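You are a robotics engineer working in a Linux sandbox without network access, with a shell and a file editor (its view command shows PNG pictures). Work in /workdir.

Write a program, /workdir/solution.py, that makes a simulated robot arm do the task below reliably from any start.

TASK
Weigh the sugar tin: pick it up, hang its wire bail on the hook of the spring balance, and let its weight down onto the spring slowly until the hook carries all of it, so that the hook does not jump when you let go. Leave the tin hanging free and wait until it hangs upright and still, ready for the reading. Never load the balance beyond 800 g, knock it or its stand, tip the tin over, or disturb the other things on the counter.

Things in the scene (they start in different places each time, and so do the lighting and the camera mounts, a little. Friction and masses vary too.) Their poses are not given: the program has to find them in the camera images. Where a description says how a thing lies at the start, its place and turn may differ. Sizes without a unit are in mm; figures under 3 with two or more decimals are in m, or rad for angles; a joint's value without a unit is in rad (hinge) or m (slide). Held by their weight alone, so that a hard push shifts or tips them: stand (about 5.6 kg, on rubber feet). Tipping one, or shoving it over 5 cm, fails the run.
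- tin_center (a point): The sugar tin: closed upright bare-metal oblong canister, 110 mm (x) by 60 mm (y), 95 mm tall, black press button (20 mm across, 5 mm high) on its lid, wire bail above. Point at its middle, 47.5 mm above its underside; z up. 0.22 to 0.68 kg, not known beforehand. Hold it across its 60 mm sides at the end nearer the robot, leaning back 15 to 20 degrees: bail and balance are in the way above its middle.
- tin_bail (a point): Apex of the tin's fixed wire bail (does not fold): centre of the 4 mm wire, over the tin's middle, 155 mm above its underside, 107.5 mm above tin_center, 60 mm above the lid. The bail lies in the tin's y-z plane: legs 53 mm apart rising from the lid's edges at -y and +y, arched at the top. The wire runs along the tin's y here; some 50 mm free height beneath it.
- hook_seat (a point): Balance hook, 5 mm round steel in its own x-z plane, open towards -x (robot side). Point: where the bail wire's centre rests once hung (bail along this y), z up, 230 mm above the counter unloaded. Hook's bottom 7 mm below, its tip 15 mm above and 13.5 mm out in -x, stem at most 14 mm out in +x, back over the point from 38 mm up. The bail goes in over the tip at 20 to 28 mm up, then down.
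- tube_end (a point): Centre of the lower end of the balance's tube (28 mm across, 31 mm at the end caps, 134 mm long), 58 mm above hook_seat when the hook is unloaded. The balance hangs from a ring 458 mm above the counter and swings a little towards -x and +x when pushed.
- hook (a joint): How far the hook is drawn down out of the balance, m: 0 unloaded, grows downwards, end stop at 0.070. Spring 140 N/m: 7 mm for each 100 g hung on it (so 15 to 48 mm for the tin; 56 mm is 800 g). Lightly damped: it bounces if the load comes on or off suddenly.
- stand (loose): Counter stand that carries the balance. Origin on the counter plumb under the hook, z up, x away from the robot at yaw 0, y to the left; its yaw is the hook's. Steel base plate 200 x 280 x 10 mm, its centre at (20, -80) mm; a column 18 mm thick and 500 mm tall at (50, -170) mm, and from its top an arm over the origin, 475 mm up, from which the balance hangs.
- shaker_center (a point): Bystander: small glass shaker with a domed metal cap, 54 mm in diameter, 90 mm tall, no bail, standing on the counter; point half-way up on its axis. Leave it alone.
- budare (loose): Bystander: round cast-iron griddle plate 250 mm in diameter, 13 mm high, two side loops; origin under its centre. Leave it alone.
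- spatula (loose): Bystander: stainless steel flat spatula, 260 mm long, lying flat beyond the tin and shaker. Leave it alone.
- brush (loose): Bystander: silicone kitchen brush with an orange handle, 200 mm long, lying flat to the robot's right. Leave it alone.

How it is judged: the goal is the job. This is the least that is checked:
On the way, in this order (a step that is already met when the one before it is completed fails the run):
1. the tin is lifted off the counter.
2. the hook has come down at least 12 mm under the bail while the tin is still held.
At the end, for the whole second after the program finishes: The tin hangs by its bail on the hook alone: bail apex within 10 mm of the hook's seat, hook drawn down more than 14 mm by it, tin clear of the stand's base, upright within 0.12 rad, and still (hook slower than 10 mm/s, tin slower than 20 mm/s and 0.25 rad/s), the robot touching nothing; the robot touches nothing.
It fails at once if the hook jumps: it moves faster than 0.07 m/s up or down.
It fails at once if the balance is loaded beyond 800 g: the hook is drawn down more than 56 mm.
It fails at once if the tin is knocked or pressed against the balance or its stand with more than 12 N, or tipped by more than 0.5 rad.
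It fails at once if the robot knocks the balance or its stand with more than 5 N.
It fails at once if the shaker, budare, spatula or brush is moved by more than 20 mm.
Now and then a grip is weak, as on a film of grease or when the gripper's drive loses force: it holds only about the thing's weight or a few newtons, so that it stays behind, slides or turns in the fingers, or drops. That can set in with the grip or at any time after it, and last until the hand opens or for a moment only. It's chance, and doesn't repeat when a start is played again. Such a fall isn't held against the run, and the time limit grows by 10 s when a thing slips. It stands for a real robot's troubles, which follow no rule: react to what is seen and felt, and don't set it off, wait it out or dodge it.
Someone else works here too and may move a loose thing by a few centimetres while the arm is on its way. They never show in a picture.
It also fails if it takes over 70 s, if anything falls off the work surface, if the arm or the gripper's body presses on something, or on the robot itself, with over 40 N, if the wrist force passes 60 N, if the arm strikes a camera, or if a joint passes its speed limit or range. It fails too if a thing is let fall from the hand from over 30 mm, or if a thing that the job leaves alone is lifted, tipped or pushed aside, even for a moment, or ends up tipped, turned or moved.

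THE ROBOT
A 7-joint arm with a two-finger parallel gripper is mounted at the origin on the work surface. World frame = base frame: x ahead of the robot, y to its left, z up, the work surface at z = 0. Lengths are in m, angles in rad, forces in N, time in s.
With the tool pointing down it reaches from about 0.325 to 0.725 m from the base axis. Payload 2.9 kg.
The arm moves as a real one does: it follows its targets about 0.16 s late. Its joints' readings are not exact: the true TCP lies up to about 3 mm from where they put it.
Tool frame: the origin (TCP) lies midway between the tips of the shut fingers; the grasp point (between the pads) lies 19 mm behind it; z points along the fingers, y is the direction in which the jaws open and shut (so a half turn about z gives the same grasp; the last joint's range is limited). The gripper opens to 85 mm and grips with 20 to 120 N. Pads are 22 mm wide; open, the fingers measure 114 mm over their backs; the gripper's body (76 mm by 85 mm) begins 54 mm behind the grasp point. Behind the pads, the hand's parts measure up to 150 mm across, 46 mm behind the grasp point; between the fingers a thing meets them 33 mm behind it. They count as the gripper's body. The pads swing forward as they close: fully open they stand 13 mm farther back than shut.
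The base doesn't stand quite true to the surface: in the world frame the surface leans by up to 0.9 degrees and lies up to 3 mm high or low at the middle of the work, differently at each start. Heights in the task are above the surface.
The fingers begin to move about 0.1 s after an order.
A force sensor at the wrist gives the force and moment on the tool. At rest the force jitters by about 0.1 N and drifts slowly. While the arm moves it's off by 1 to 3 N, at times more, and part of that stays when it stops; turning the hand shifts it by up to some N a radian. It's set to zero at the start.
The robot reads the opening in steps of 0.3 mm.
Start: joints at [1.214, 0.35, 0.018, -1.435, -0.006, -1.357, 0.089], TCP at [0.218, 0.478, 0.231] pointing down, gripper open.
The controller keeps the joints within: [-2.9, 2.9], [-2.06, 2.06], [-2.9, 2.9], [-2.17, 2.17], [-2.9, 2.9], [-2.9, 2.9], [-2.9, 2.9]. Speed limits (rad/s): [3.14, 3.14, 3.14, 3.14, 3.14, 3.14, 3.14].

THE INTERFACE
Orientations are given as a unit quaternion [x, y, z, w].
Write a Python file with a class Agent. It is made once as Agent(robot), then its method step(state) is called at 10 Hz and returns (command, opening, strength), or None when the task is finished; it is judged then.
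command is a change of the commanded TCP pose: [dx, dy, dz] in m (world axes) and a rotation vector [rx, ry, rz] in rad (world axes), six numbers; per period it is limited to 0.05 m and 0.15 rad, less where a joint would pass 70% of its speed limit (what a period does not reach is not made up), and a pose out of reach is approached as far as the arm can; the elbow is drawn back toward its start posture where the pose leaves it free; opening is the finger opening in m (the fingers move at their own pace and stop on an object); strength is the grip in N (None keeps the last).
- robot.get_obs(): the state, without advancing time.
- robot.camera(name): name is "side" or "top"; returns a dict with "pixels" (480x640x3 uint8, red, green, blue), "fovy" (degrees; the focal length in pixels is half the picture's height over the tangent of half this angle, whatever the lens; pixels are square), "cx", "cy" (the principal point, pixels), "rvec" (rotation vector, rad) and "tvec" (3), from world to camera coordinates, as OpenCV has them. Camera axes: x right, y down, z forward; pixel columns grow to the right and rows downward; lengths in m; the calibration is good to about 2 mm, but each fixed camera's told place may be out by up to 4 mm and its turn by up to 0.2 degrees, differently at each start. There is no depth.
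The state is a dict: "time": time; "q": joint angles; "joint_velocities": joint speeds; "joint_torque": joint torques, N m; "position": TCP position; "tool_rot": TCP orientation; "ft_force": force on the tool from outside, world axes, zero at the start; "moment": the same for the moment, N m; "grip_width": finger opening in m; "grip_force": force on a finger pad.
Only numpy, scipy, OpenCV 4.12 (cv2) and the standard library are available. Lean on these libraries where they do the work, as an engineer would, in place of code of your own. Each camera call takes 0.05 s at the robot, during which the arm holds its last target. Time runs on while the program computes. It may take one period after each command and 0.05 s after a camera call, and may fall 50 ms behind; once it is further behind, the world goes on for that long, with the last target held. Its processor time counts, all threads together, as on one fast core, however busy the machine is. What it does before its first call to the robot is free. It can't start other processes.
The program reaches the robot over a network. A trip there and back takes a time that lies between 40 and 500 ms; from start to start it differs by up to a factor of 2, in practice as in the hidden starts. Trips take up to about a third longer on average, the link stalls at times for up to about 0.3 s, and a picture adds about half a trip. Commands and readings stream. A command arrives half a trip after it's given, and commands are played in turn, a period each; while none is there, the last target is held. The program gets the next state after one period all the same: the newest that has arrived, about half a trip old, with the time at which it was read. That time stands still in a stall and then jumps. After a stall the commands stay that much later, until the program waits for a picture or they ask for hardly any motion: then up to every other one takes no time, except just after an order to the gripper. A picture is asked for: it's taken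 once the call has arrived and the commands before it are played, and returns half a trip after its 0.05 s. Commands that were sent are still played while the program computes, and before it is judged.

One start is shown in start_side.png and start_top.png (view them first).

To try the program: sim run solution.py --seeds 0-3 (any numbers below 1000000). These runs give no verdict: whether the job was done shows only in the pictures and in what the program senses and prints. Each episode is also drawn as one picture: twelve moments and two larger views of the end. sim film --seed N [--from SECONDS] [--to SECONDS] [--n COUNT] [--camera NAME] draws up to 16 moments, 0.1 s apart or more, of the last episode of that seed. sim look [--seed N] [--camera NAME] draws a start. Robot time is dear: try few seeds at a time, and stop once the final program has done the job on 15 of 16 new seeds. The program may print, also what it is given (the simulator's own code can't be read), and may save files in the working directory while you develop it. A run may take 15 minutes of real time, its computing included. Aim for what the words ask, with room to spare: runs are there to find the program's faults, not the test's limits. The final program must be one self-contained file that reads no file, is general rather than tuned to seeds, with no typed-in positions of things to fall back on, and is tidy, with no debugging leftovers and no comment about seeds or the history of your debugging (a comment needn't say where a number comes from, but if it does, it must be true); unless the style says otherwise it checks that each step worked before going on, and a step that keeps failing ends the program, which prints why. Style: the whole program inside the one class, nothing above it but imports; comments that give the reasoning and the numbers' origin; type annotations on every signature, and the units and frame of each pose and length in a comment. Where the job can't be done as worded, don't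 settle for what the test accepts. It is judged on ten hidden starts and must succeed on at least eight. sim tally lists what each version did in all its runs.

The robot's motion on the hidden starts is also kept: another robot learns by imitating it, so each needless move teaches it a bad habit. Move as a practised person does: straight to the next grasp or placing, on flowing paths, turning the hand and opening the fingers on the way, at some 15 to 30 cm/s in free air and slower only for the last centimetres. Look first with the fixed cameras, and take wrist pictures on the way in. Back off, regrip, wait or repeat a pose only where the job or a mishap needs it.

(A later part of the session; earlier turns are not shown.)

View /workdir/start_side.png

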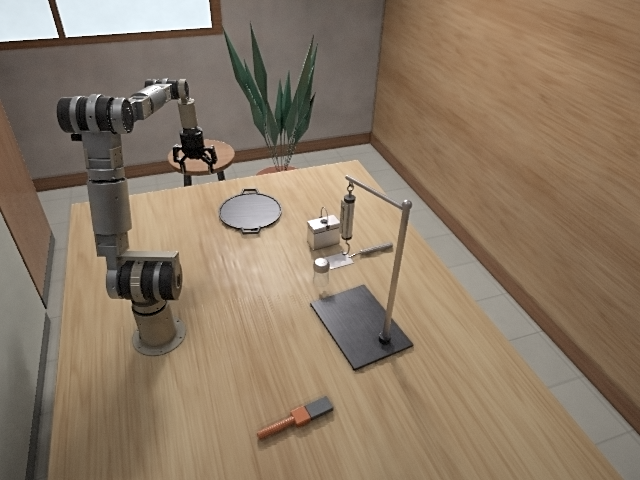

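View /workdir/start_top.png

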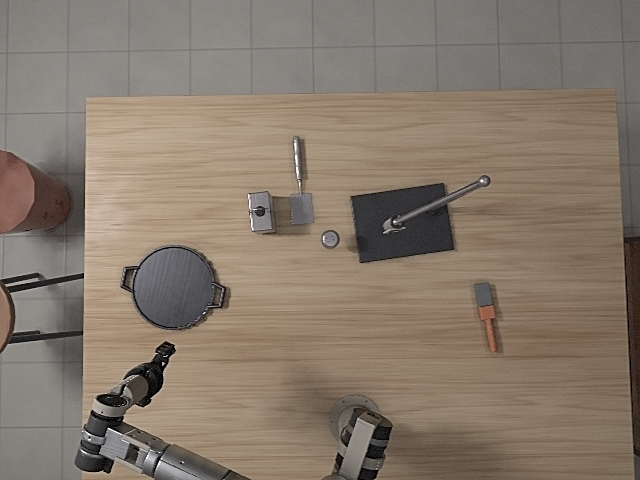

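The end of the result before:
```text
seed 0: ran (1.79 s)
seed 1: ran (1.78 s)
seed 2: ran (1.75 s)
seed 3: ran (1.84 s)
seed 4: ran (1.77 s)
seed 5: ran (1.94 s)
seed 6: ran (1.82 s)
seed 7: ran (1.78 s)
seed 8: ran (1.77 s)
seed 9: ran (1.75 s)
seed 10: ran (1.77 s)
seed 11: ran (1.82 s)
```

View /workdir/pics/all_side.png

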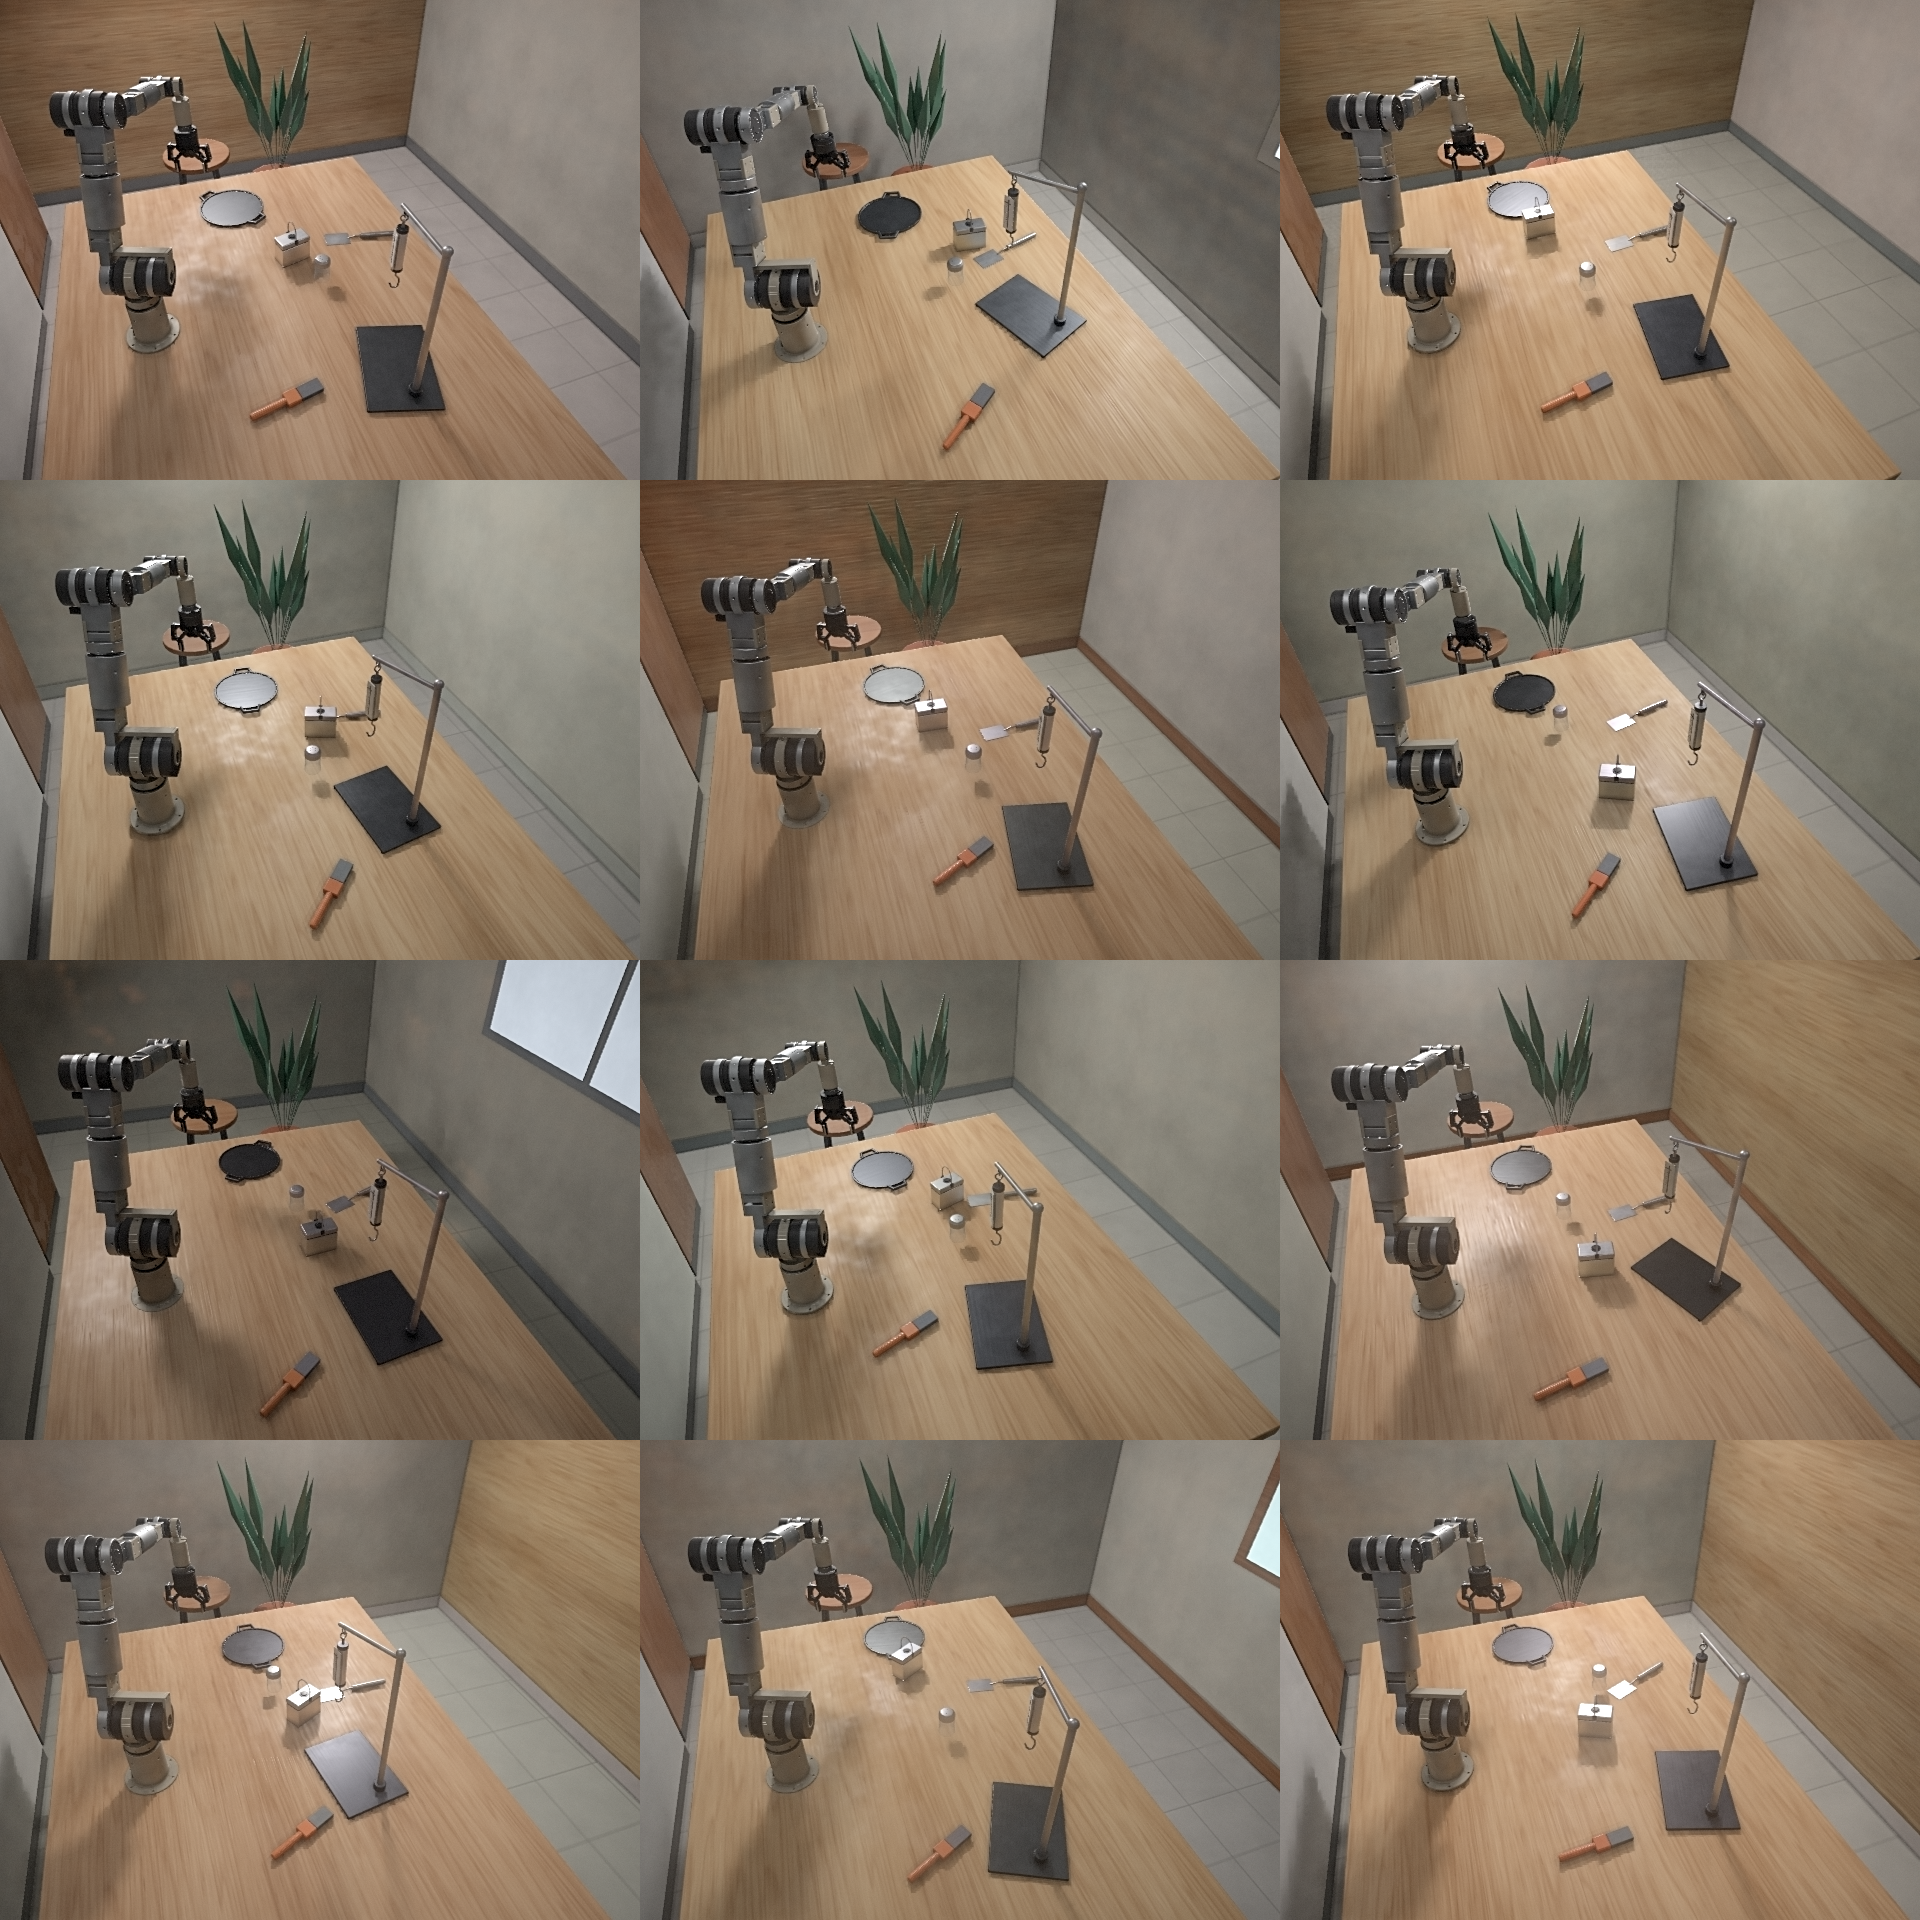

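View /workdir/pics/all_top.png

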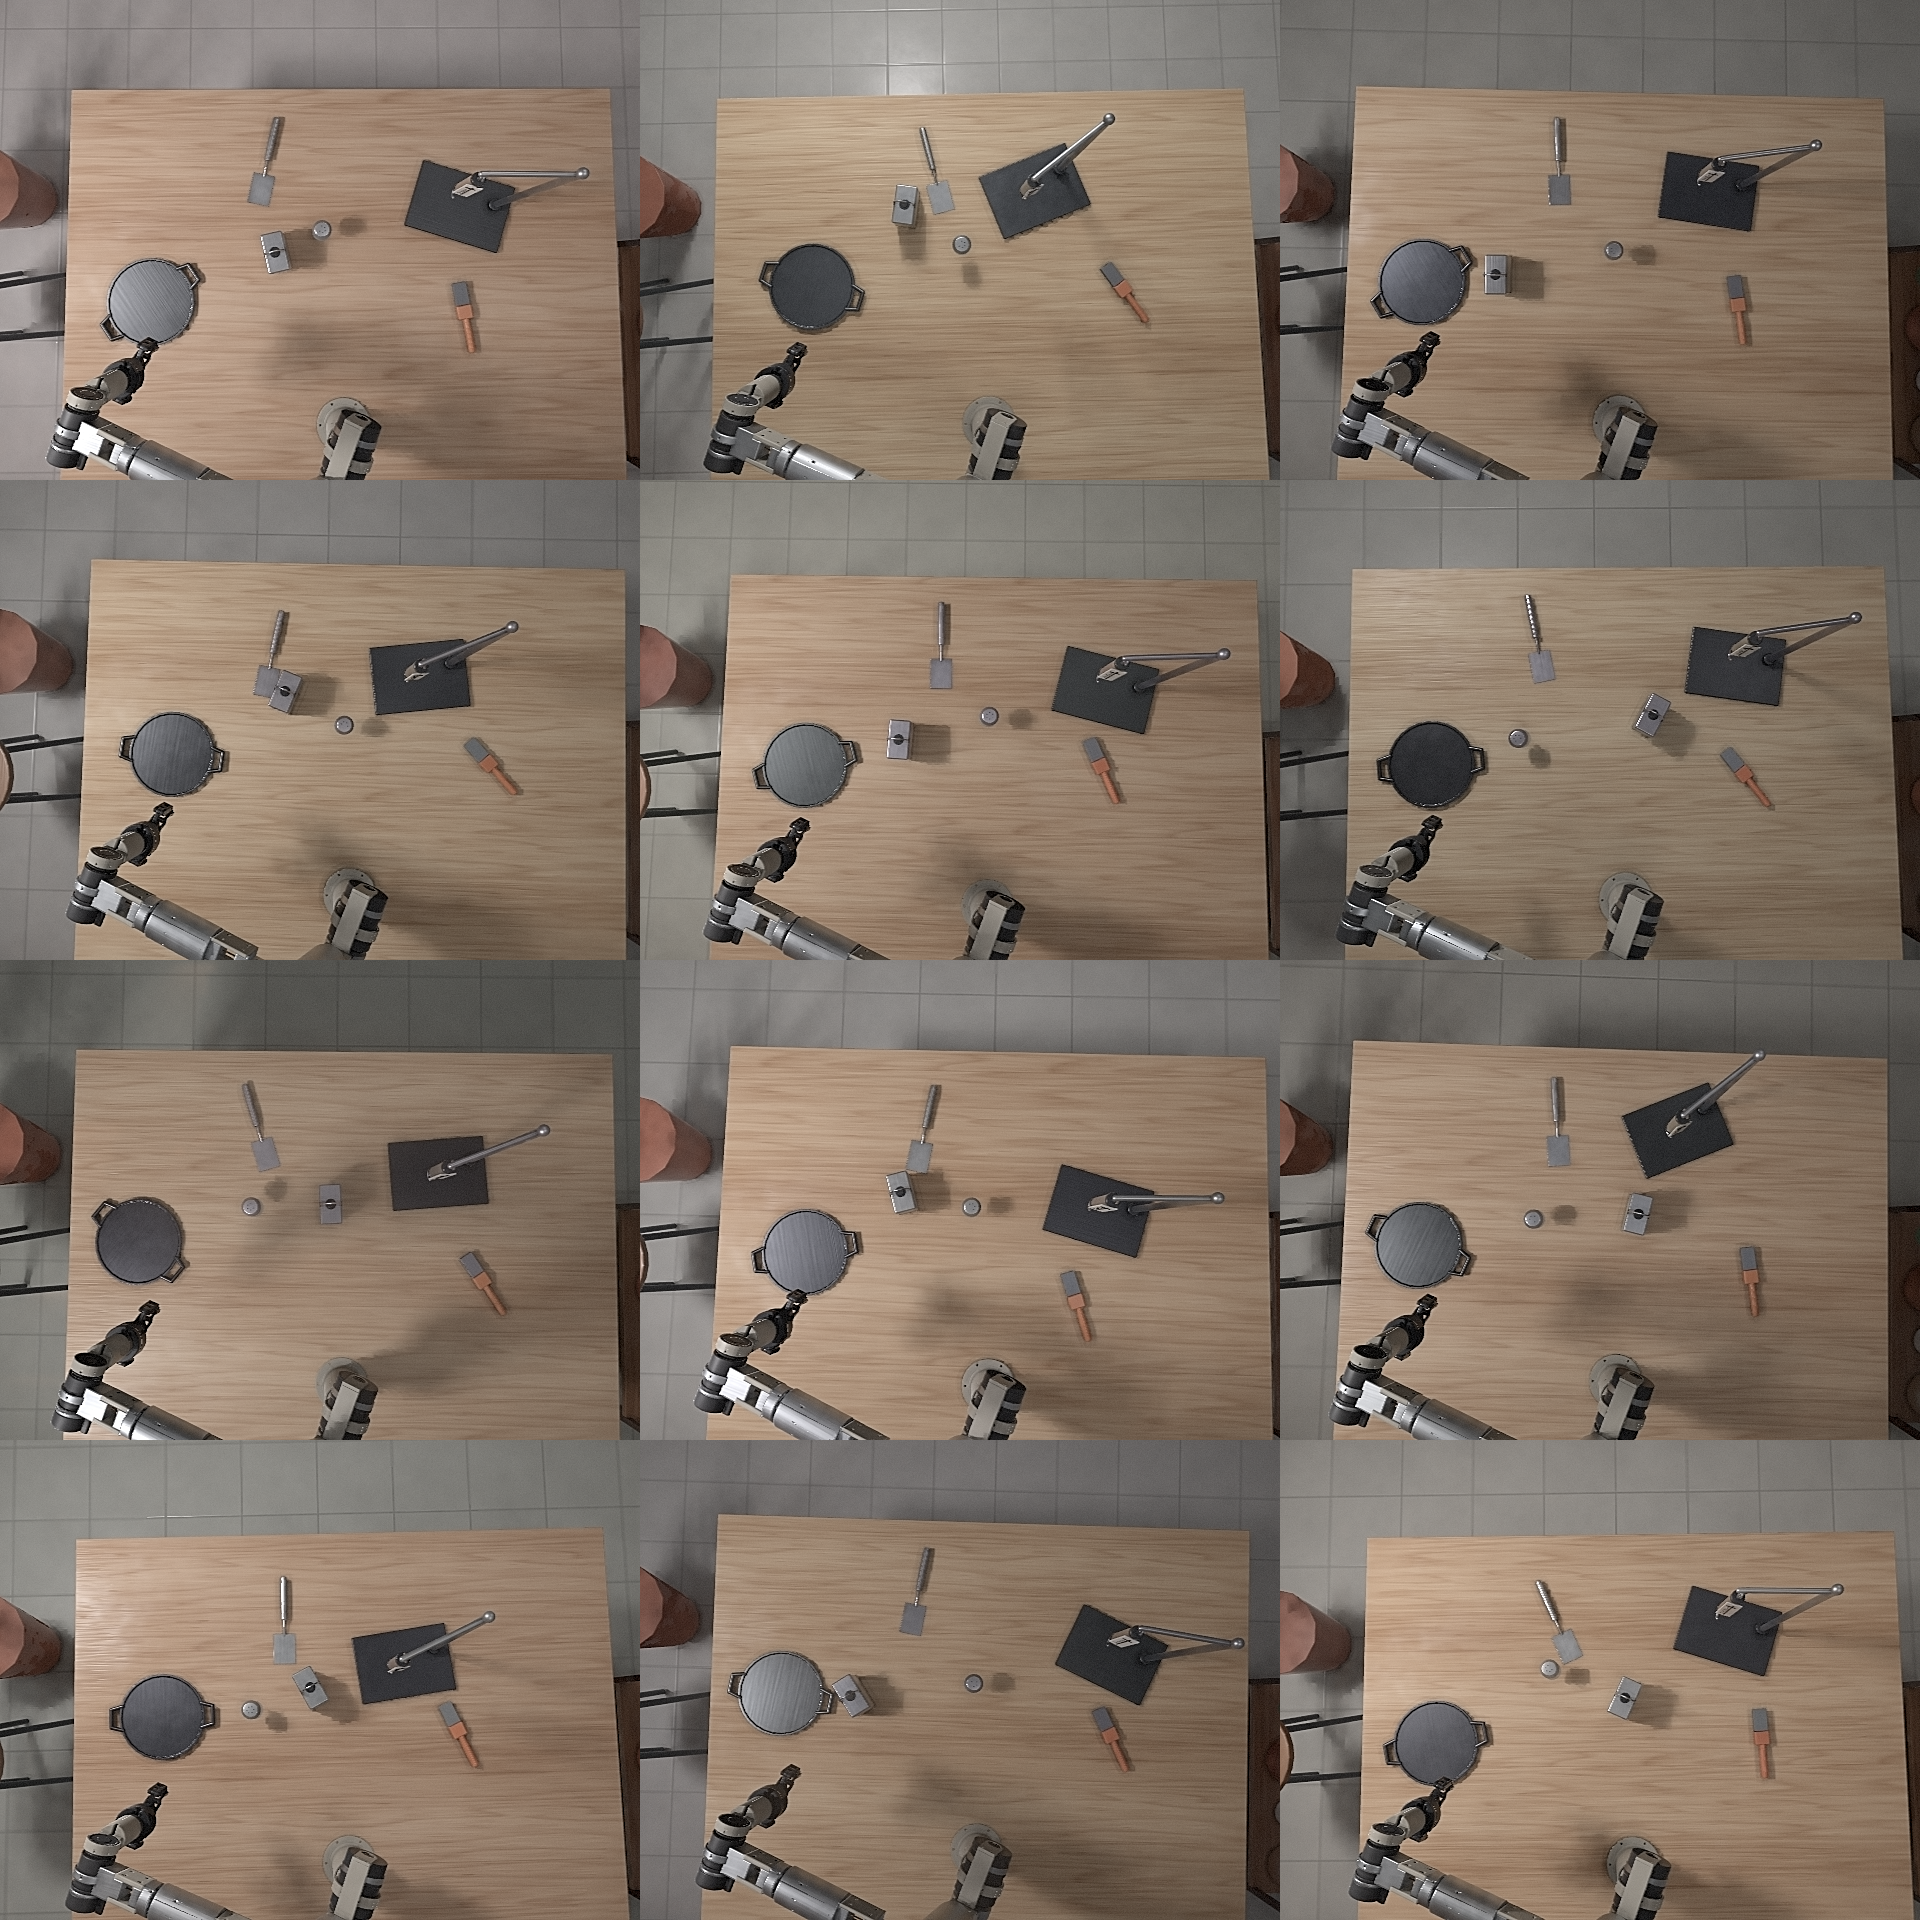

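```bash
cd /workdir; cat > util.py <<'E'
import pickle,cv2,numpy as np
def load(s): return pickle.load(open(f'data/s{s}.pkl','rb'))
def crop(im,c,r,k):
    M=np.array([[k,0,-k*(c[0]-r[0])+(k-1)/2],[0,k,-k*(c[1]-r[1])+(k-1)/2]],float)
    return cv2.warpAffine(np.ascontiguousarray(im[...,::-1]),M,(2*r[0]*k,2*r[1]*k),flags=cv2.INTER_CUBIC)
def grid(ims,n):
    ims=list(ims)
    while len(ims)%n: ims.append(ims[0]*0)
    return np.vstack([np.hstack(ims[i:i+n]) for i in range(0,len(ims),n)])
E
python3 - <<'E'
from util import *
T=[(275,252),(265,206),(217,274),(285,212),(259,259),(372,236),(330,244),(261,232),(357,253),(310,247),(212,256),(345,259)]
S=[(292,243),(329,230),(258,218),(320,238),(291,232),(337,297),(319,273),(307,228),(315,294),(303,261),(266,217),(315,276)]
cv2.imwrite('pics/a.png',grid([crop(load(s)['top']['pixels'],T[s],(36,36),6) for s in range(12)],4))
cv2.imwrite('pics/b.png',grid([crop(load(s)['side']['pixels'],S[s],(36,36),6) for s in range(12)],4))
cv2.imwrite('pics/c.png',grid([crop(load(s)['side']['pixels'],(400,290),(70,130),4) for s in (0,1,9)],3))
cv2.imwrite('pics/d.png',grid([crop(load(s)['top']['pixels'],(470,200),(130,90),3) for s in (0,1,9,6)],2))
for c in('side','top'):
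  for s in range(3):
    d=load(s)[c];R=cv2.Rodrigues(d['rvec'])[0];print(c,-R.T@d['tvec'],R[2])
E
```

View /workdir/pics/a.png

View /workdir/pics/b.png

View /workdir/pics/c.png

View /workdir/pics/d.png

```text
side [ 0.12138629 -1.05086285  1.09610841] [ 0.27084282  0.74680899 -0.60738826]
side [ 0.13452557 -1.02621537  1.12259427] [ 0.26035768  0.73603846 -0.624869  ]
side [ 0.11334917 -1.03621333  1.12507948] [ 0.28018581  0.72879537 -0.62478253]
top [0.44791017 0.06437244 1.41555336] [ 0.06336347  0.0058954  -0.9979731 ]
top [0.45035457 0.08718988 1.43646214] [ 0.06017964 -0.00112503 -0.99818693]
top [0.43839021 0.08895103 1.43801884] [ 0.07060617 -0.0128342  -0.9974217 ]
```

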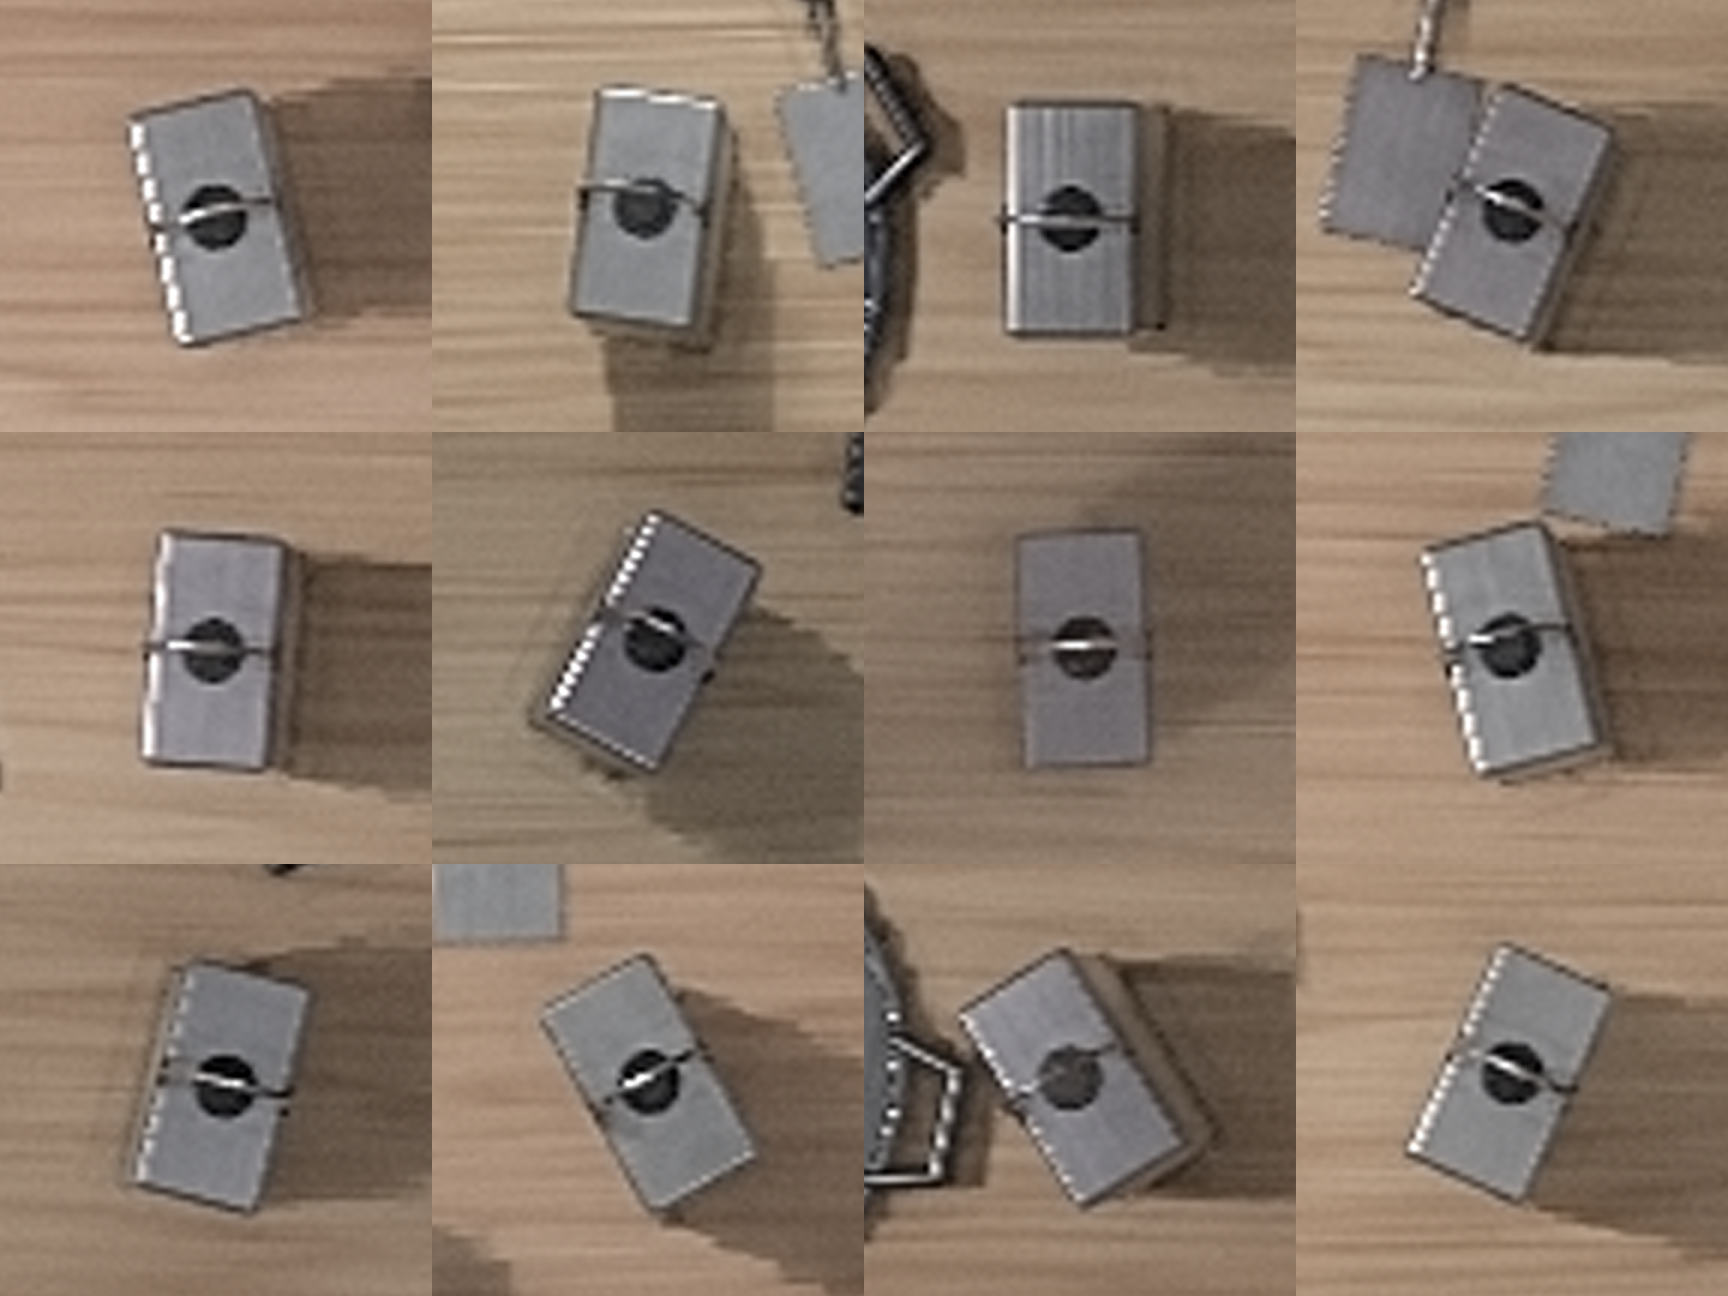

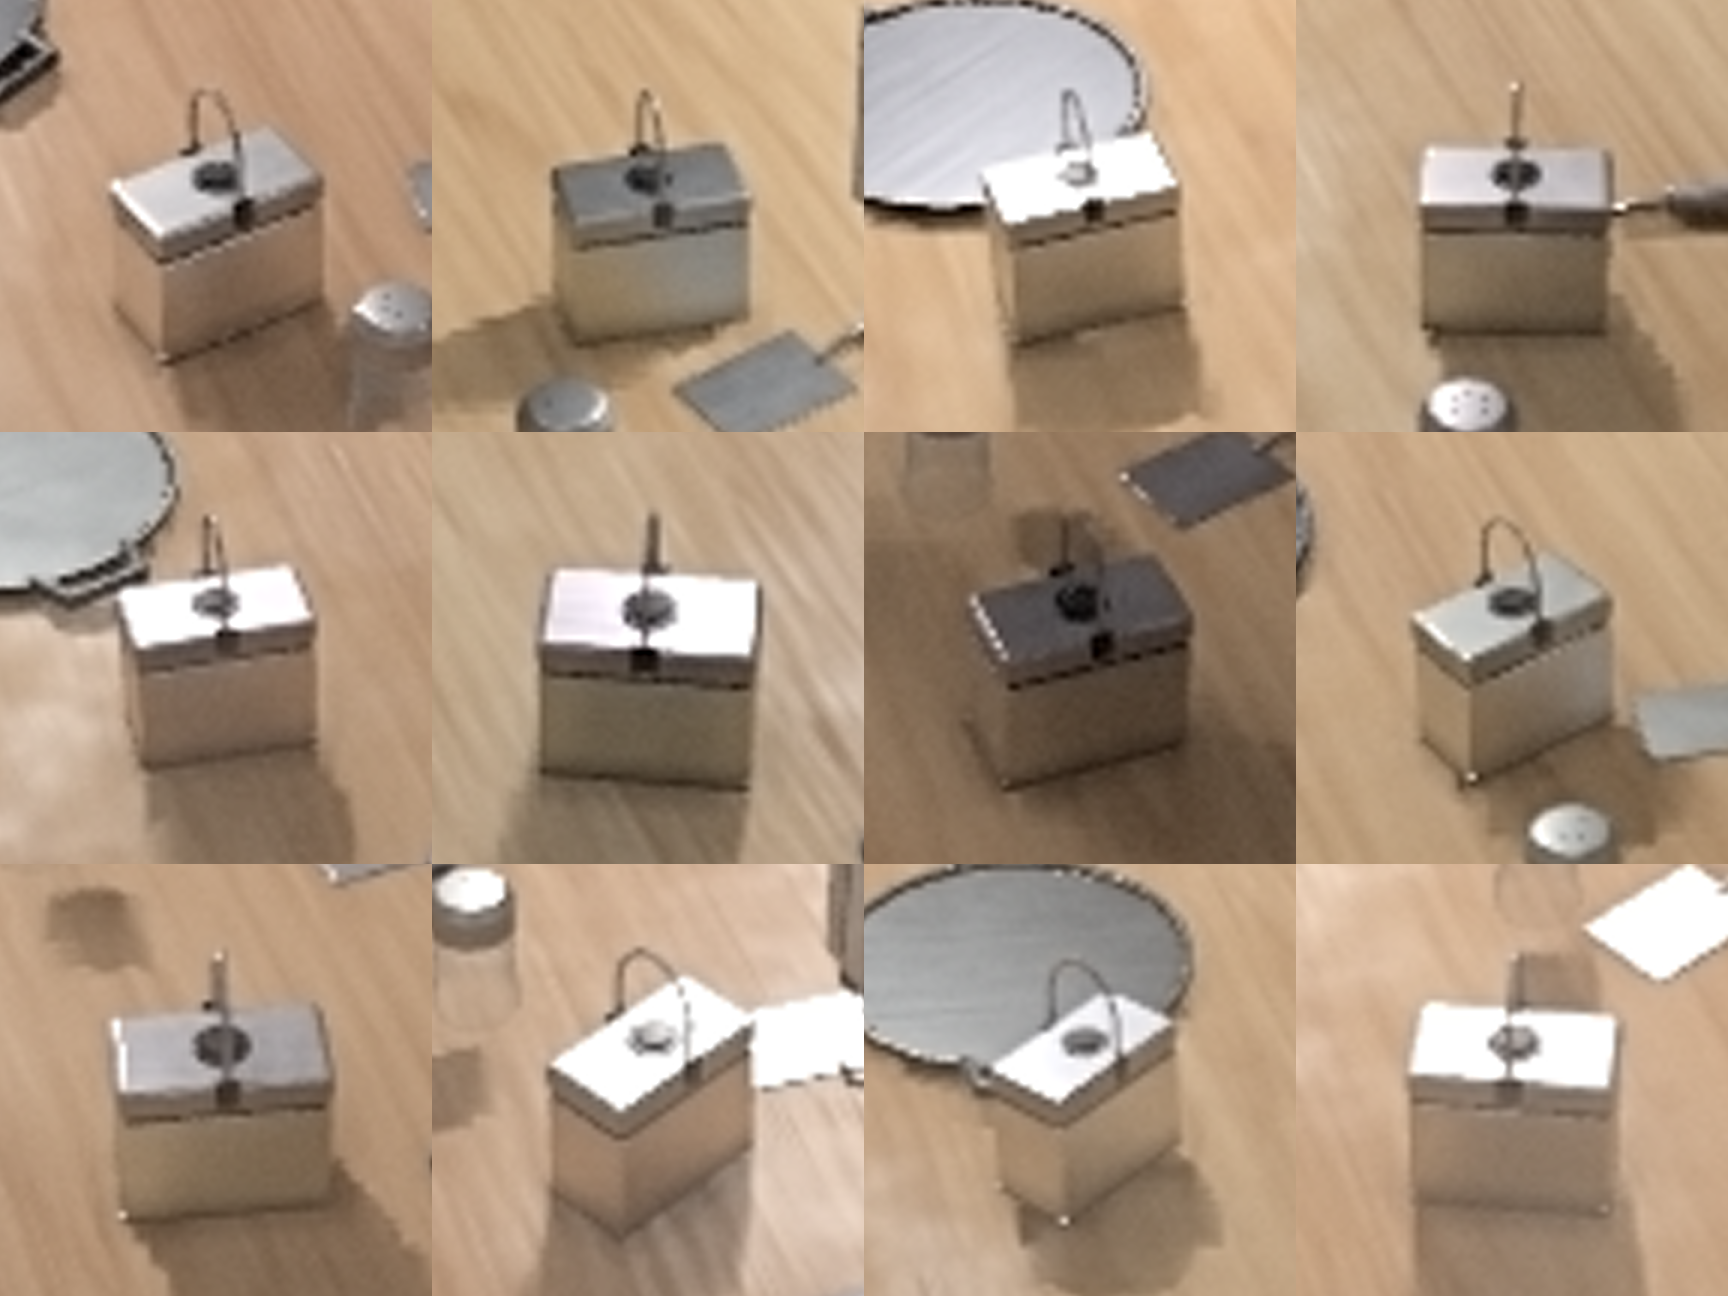

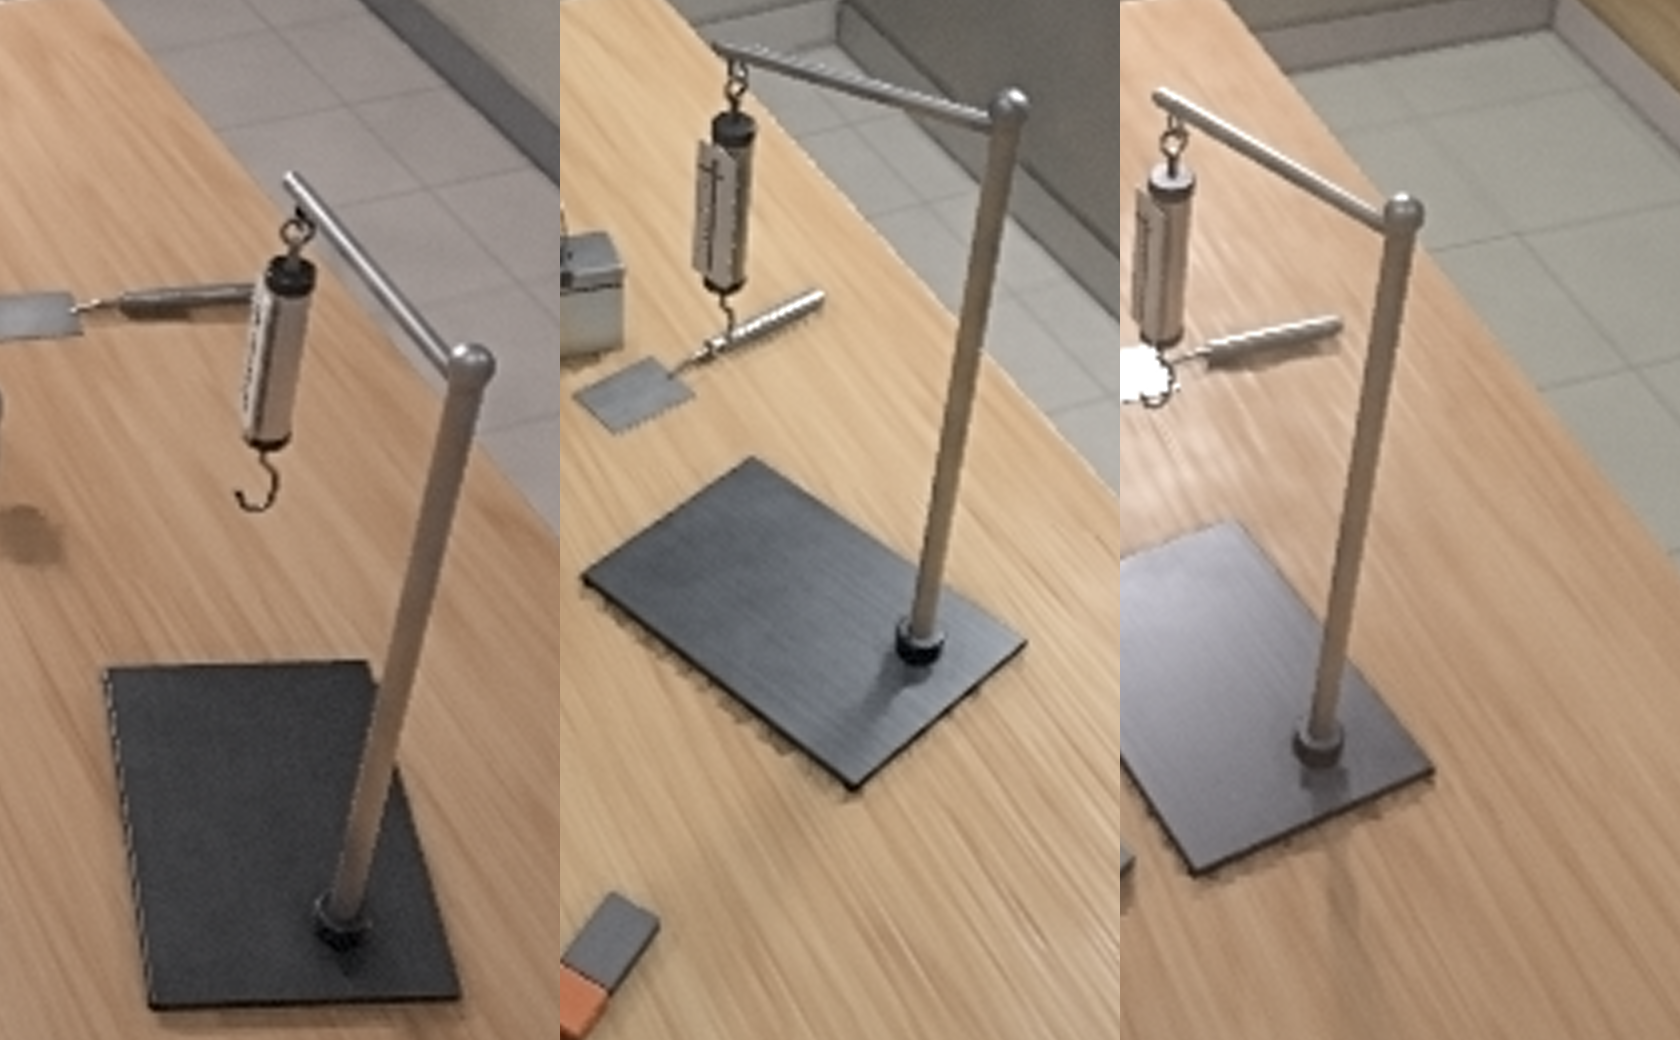

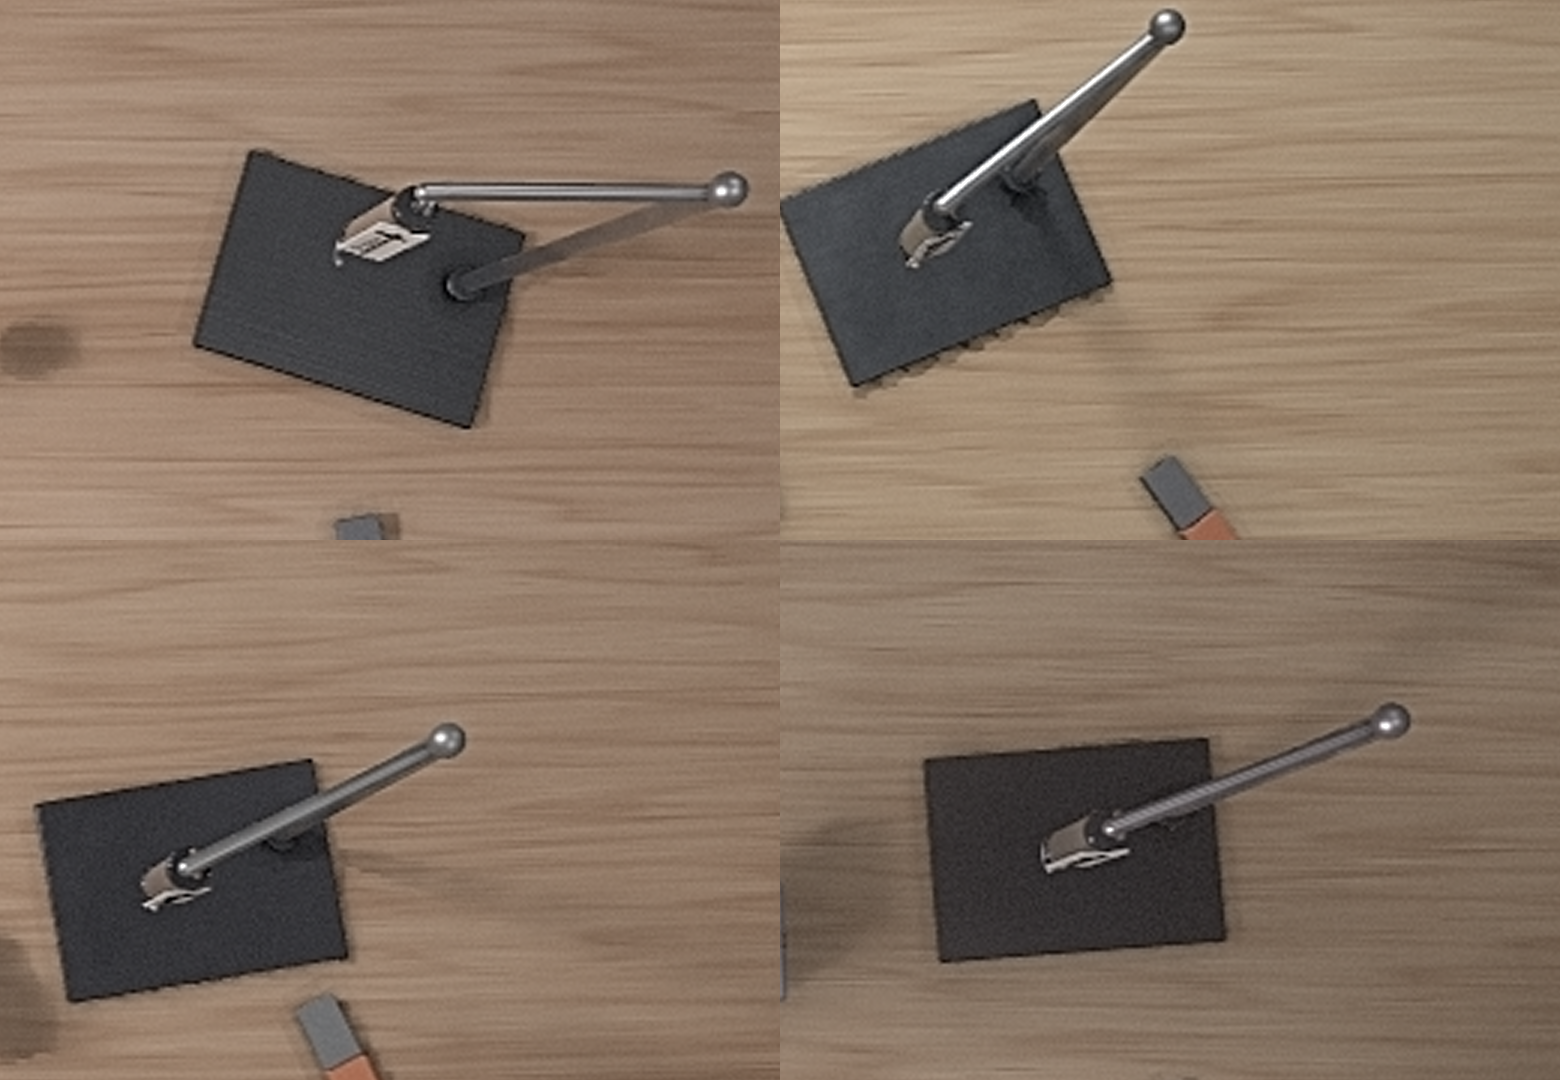

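```bash
cd /workdir; cat > dist.py <<'E'
from util import *
from scipy.ndimage import map_coordinates as mc
def edge(im,a,b):
    f=im.astype(float); w=(f[...,0]-f[...,2])/(f.sum(2)+10)
    a=np.array(a,float);b=np.array(b,float);t=(b-a)/np.linalg.norm(b-a);n=np.array([-t[1],t[0]])
    s=np.linspace(0,1,200);o=np.arange(-8,8.1,.25)
    P=a+s[:,None,None]*(b-a)+o[None,:,None]*n
    v=mc(cv2.GaussianBlur(w,(0,0),1),[P[...,1],P[...,0]],order=3);g=abs(np.gradient(v,axis=1));e=o[g.argmax(1)]
    k=np.ones(200,bool)
    for i in range(5):
        c=np.polyfit(s[k]*2-1,e[k],2);k=abs(np.polyval(c,s*2-1)-e)<max(.6,3-i)
    print(c,k.sum())
edge(load(0)['top']['pixels'],(75,89),(607,89))
edge(load(4)['top']['pixels'],(95,95),(612,100))
edge(load(0)['side']['pixels'],(357,162),(625,472))
edge(load(3)['side']['pixels'],(359,162),(636,455))
edge(load(0)['top']['pixels'],(610,95),(626,470))
for s in range(12):
    d=load(s);print(d['side']['fovy'],d['top']['fovy'],np.std(d['top']['pixels'].astype(float)-d['top2']['pixels'])/1.41, np.abs(d['top']['rvec']-d['top2']['rvec']).max())
E
python3 dist.py; python3 - <<'E'
from util import *
H=[(396,265),(371,225),(393,240),(372,236),(403,265),(415,263),(375,260),(356,260),(390,240),(339,238),(392,286),(416,250)]
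cv2.imwrite('pics/a.png',grid([crop(load(s)['side']['pixels'],np.array(H[s])-(0,15),(20,50),7) for s in range(12)],6))
E
```

View /workdir/pics/a.png

```text
[ 0.44079972 -0.7076002  -1.91554006] 188
[-0.08849176  0.76359027 -1.2531829 ] 189
[-0.37650468  2.00747729  1.87573469] 181
[-4.03407338  4.32221302  7.09291787] 170
[-0.38262182 -0.08122817 -0.65310994] 176
52.89749016463396 52.48812251743154 2.132564666821954 0.0
52.89749016463396 52.48812251743154 2.196751605423565 0.0
52.89749016463396 52.48812251743154 2.518131693258269 0.0
52.89749016463396 52.48812251743154 2.241002756243002 0.0
52.89749016463396 52.48812251743154 2.2108931943118795 0.0
52.89749016463396 52.48812251743154 2.4678919233103818 0.0
52.89749016463396 52.48812251743154 2.5238881423310557 0.0
52.89749016463396 52.48812251743154 2.166004166718116 0.0
52.89749016463396 52.48812251743154 2.4975234924299485 0.0
52.89749016463396 52.48812251743154 2.2139389616040894 0.0
52.89749016463396 52.48812251743154 2.4750996536089653 0.0
52.89749016463396 52.48812251743154 2.1701674787331338 0.0
```

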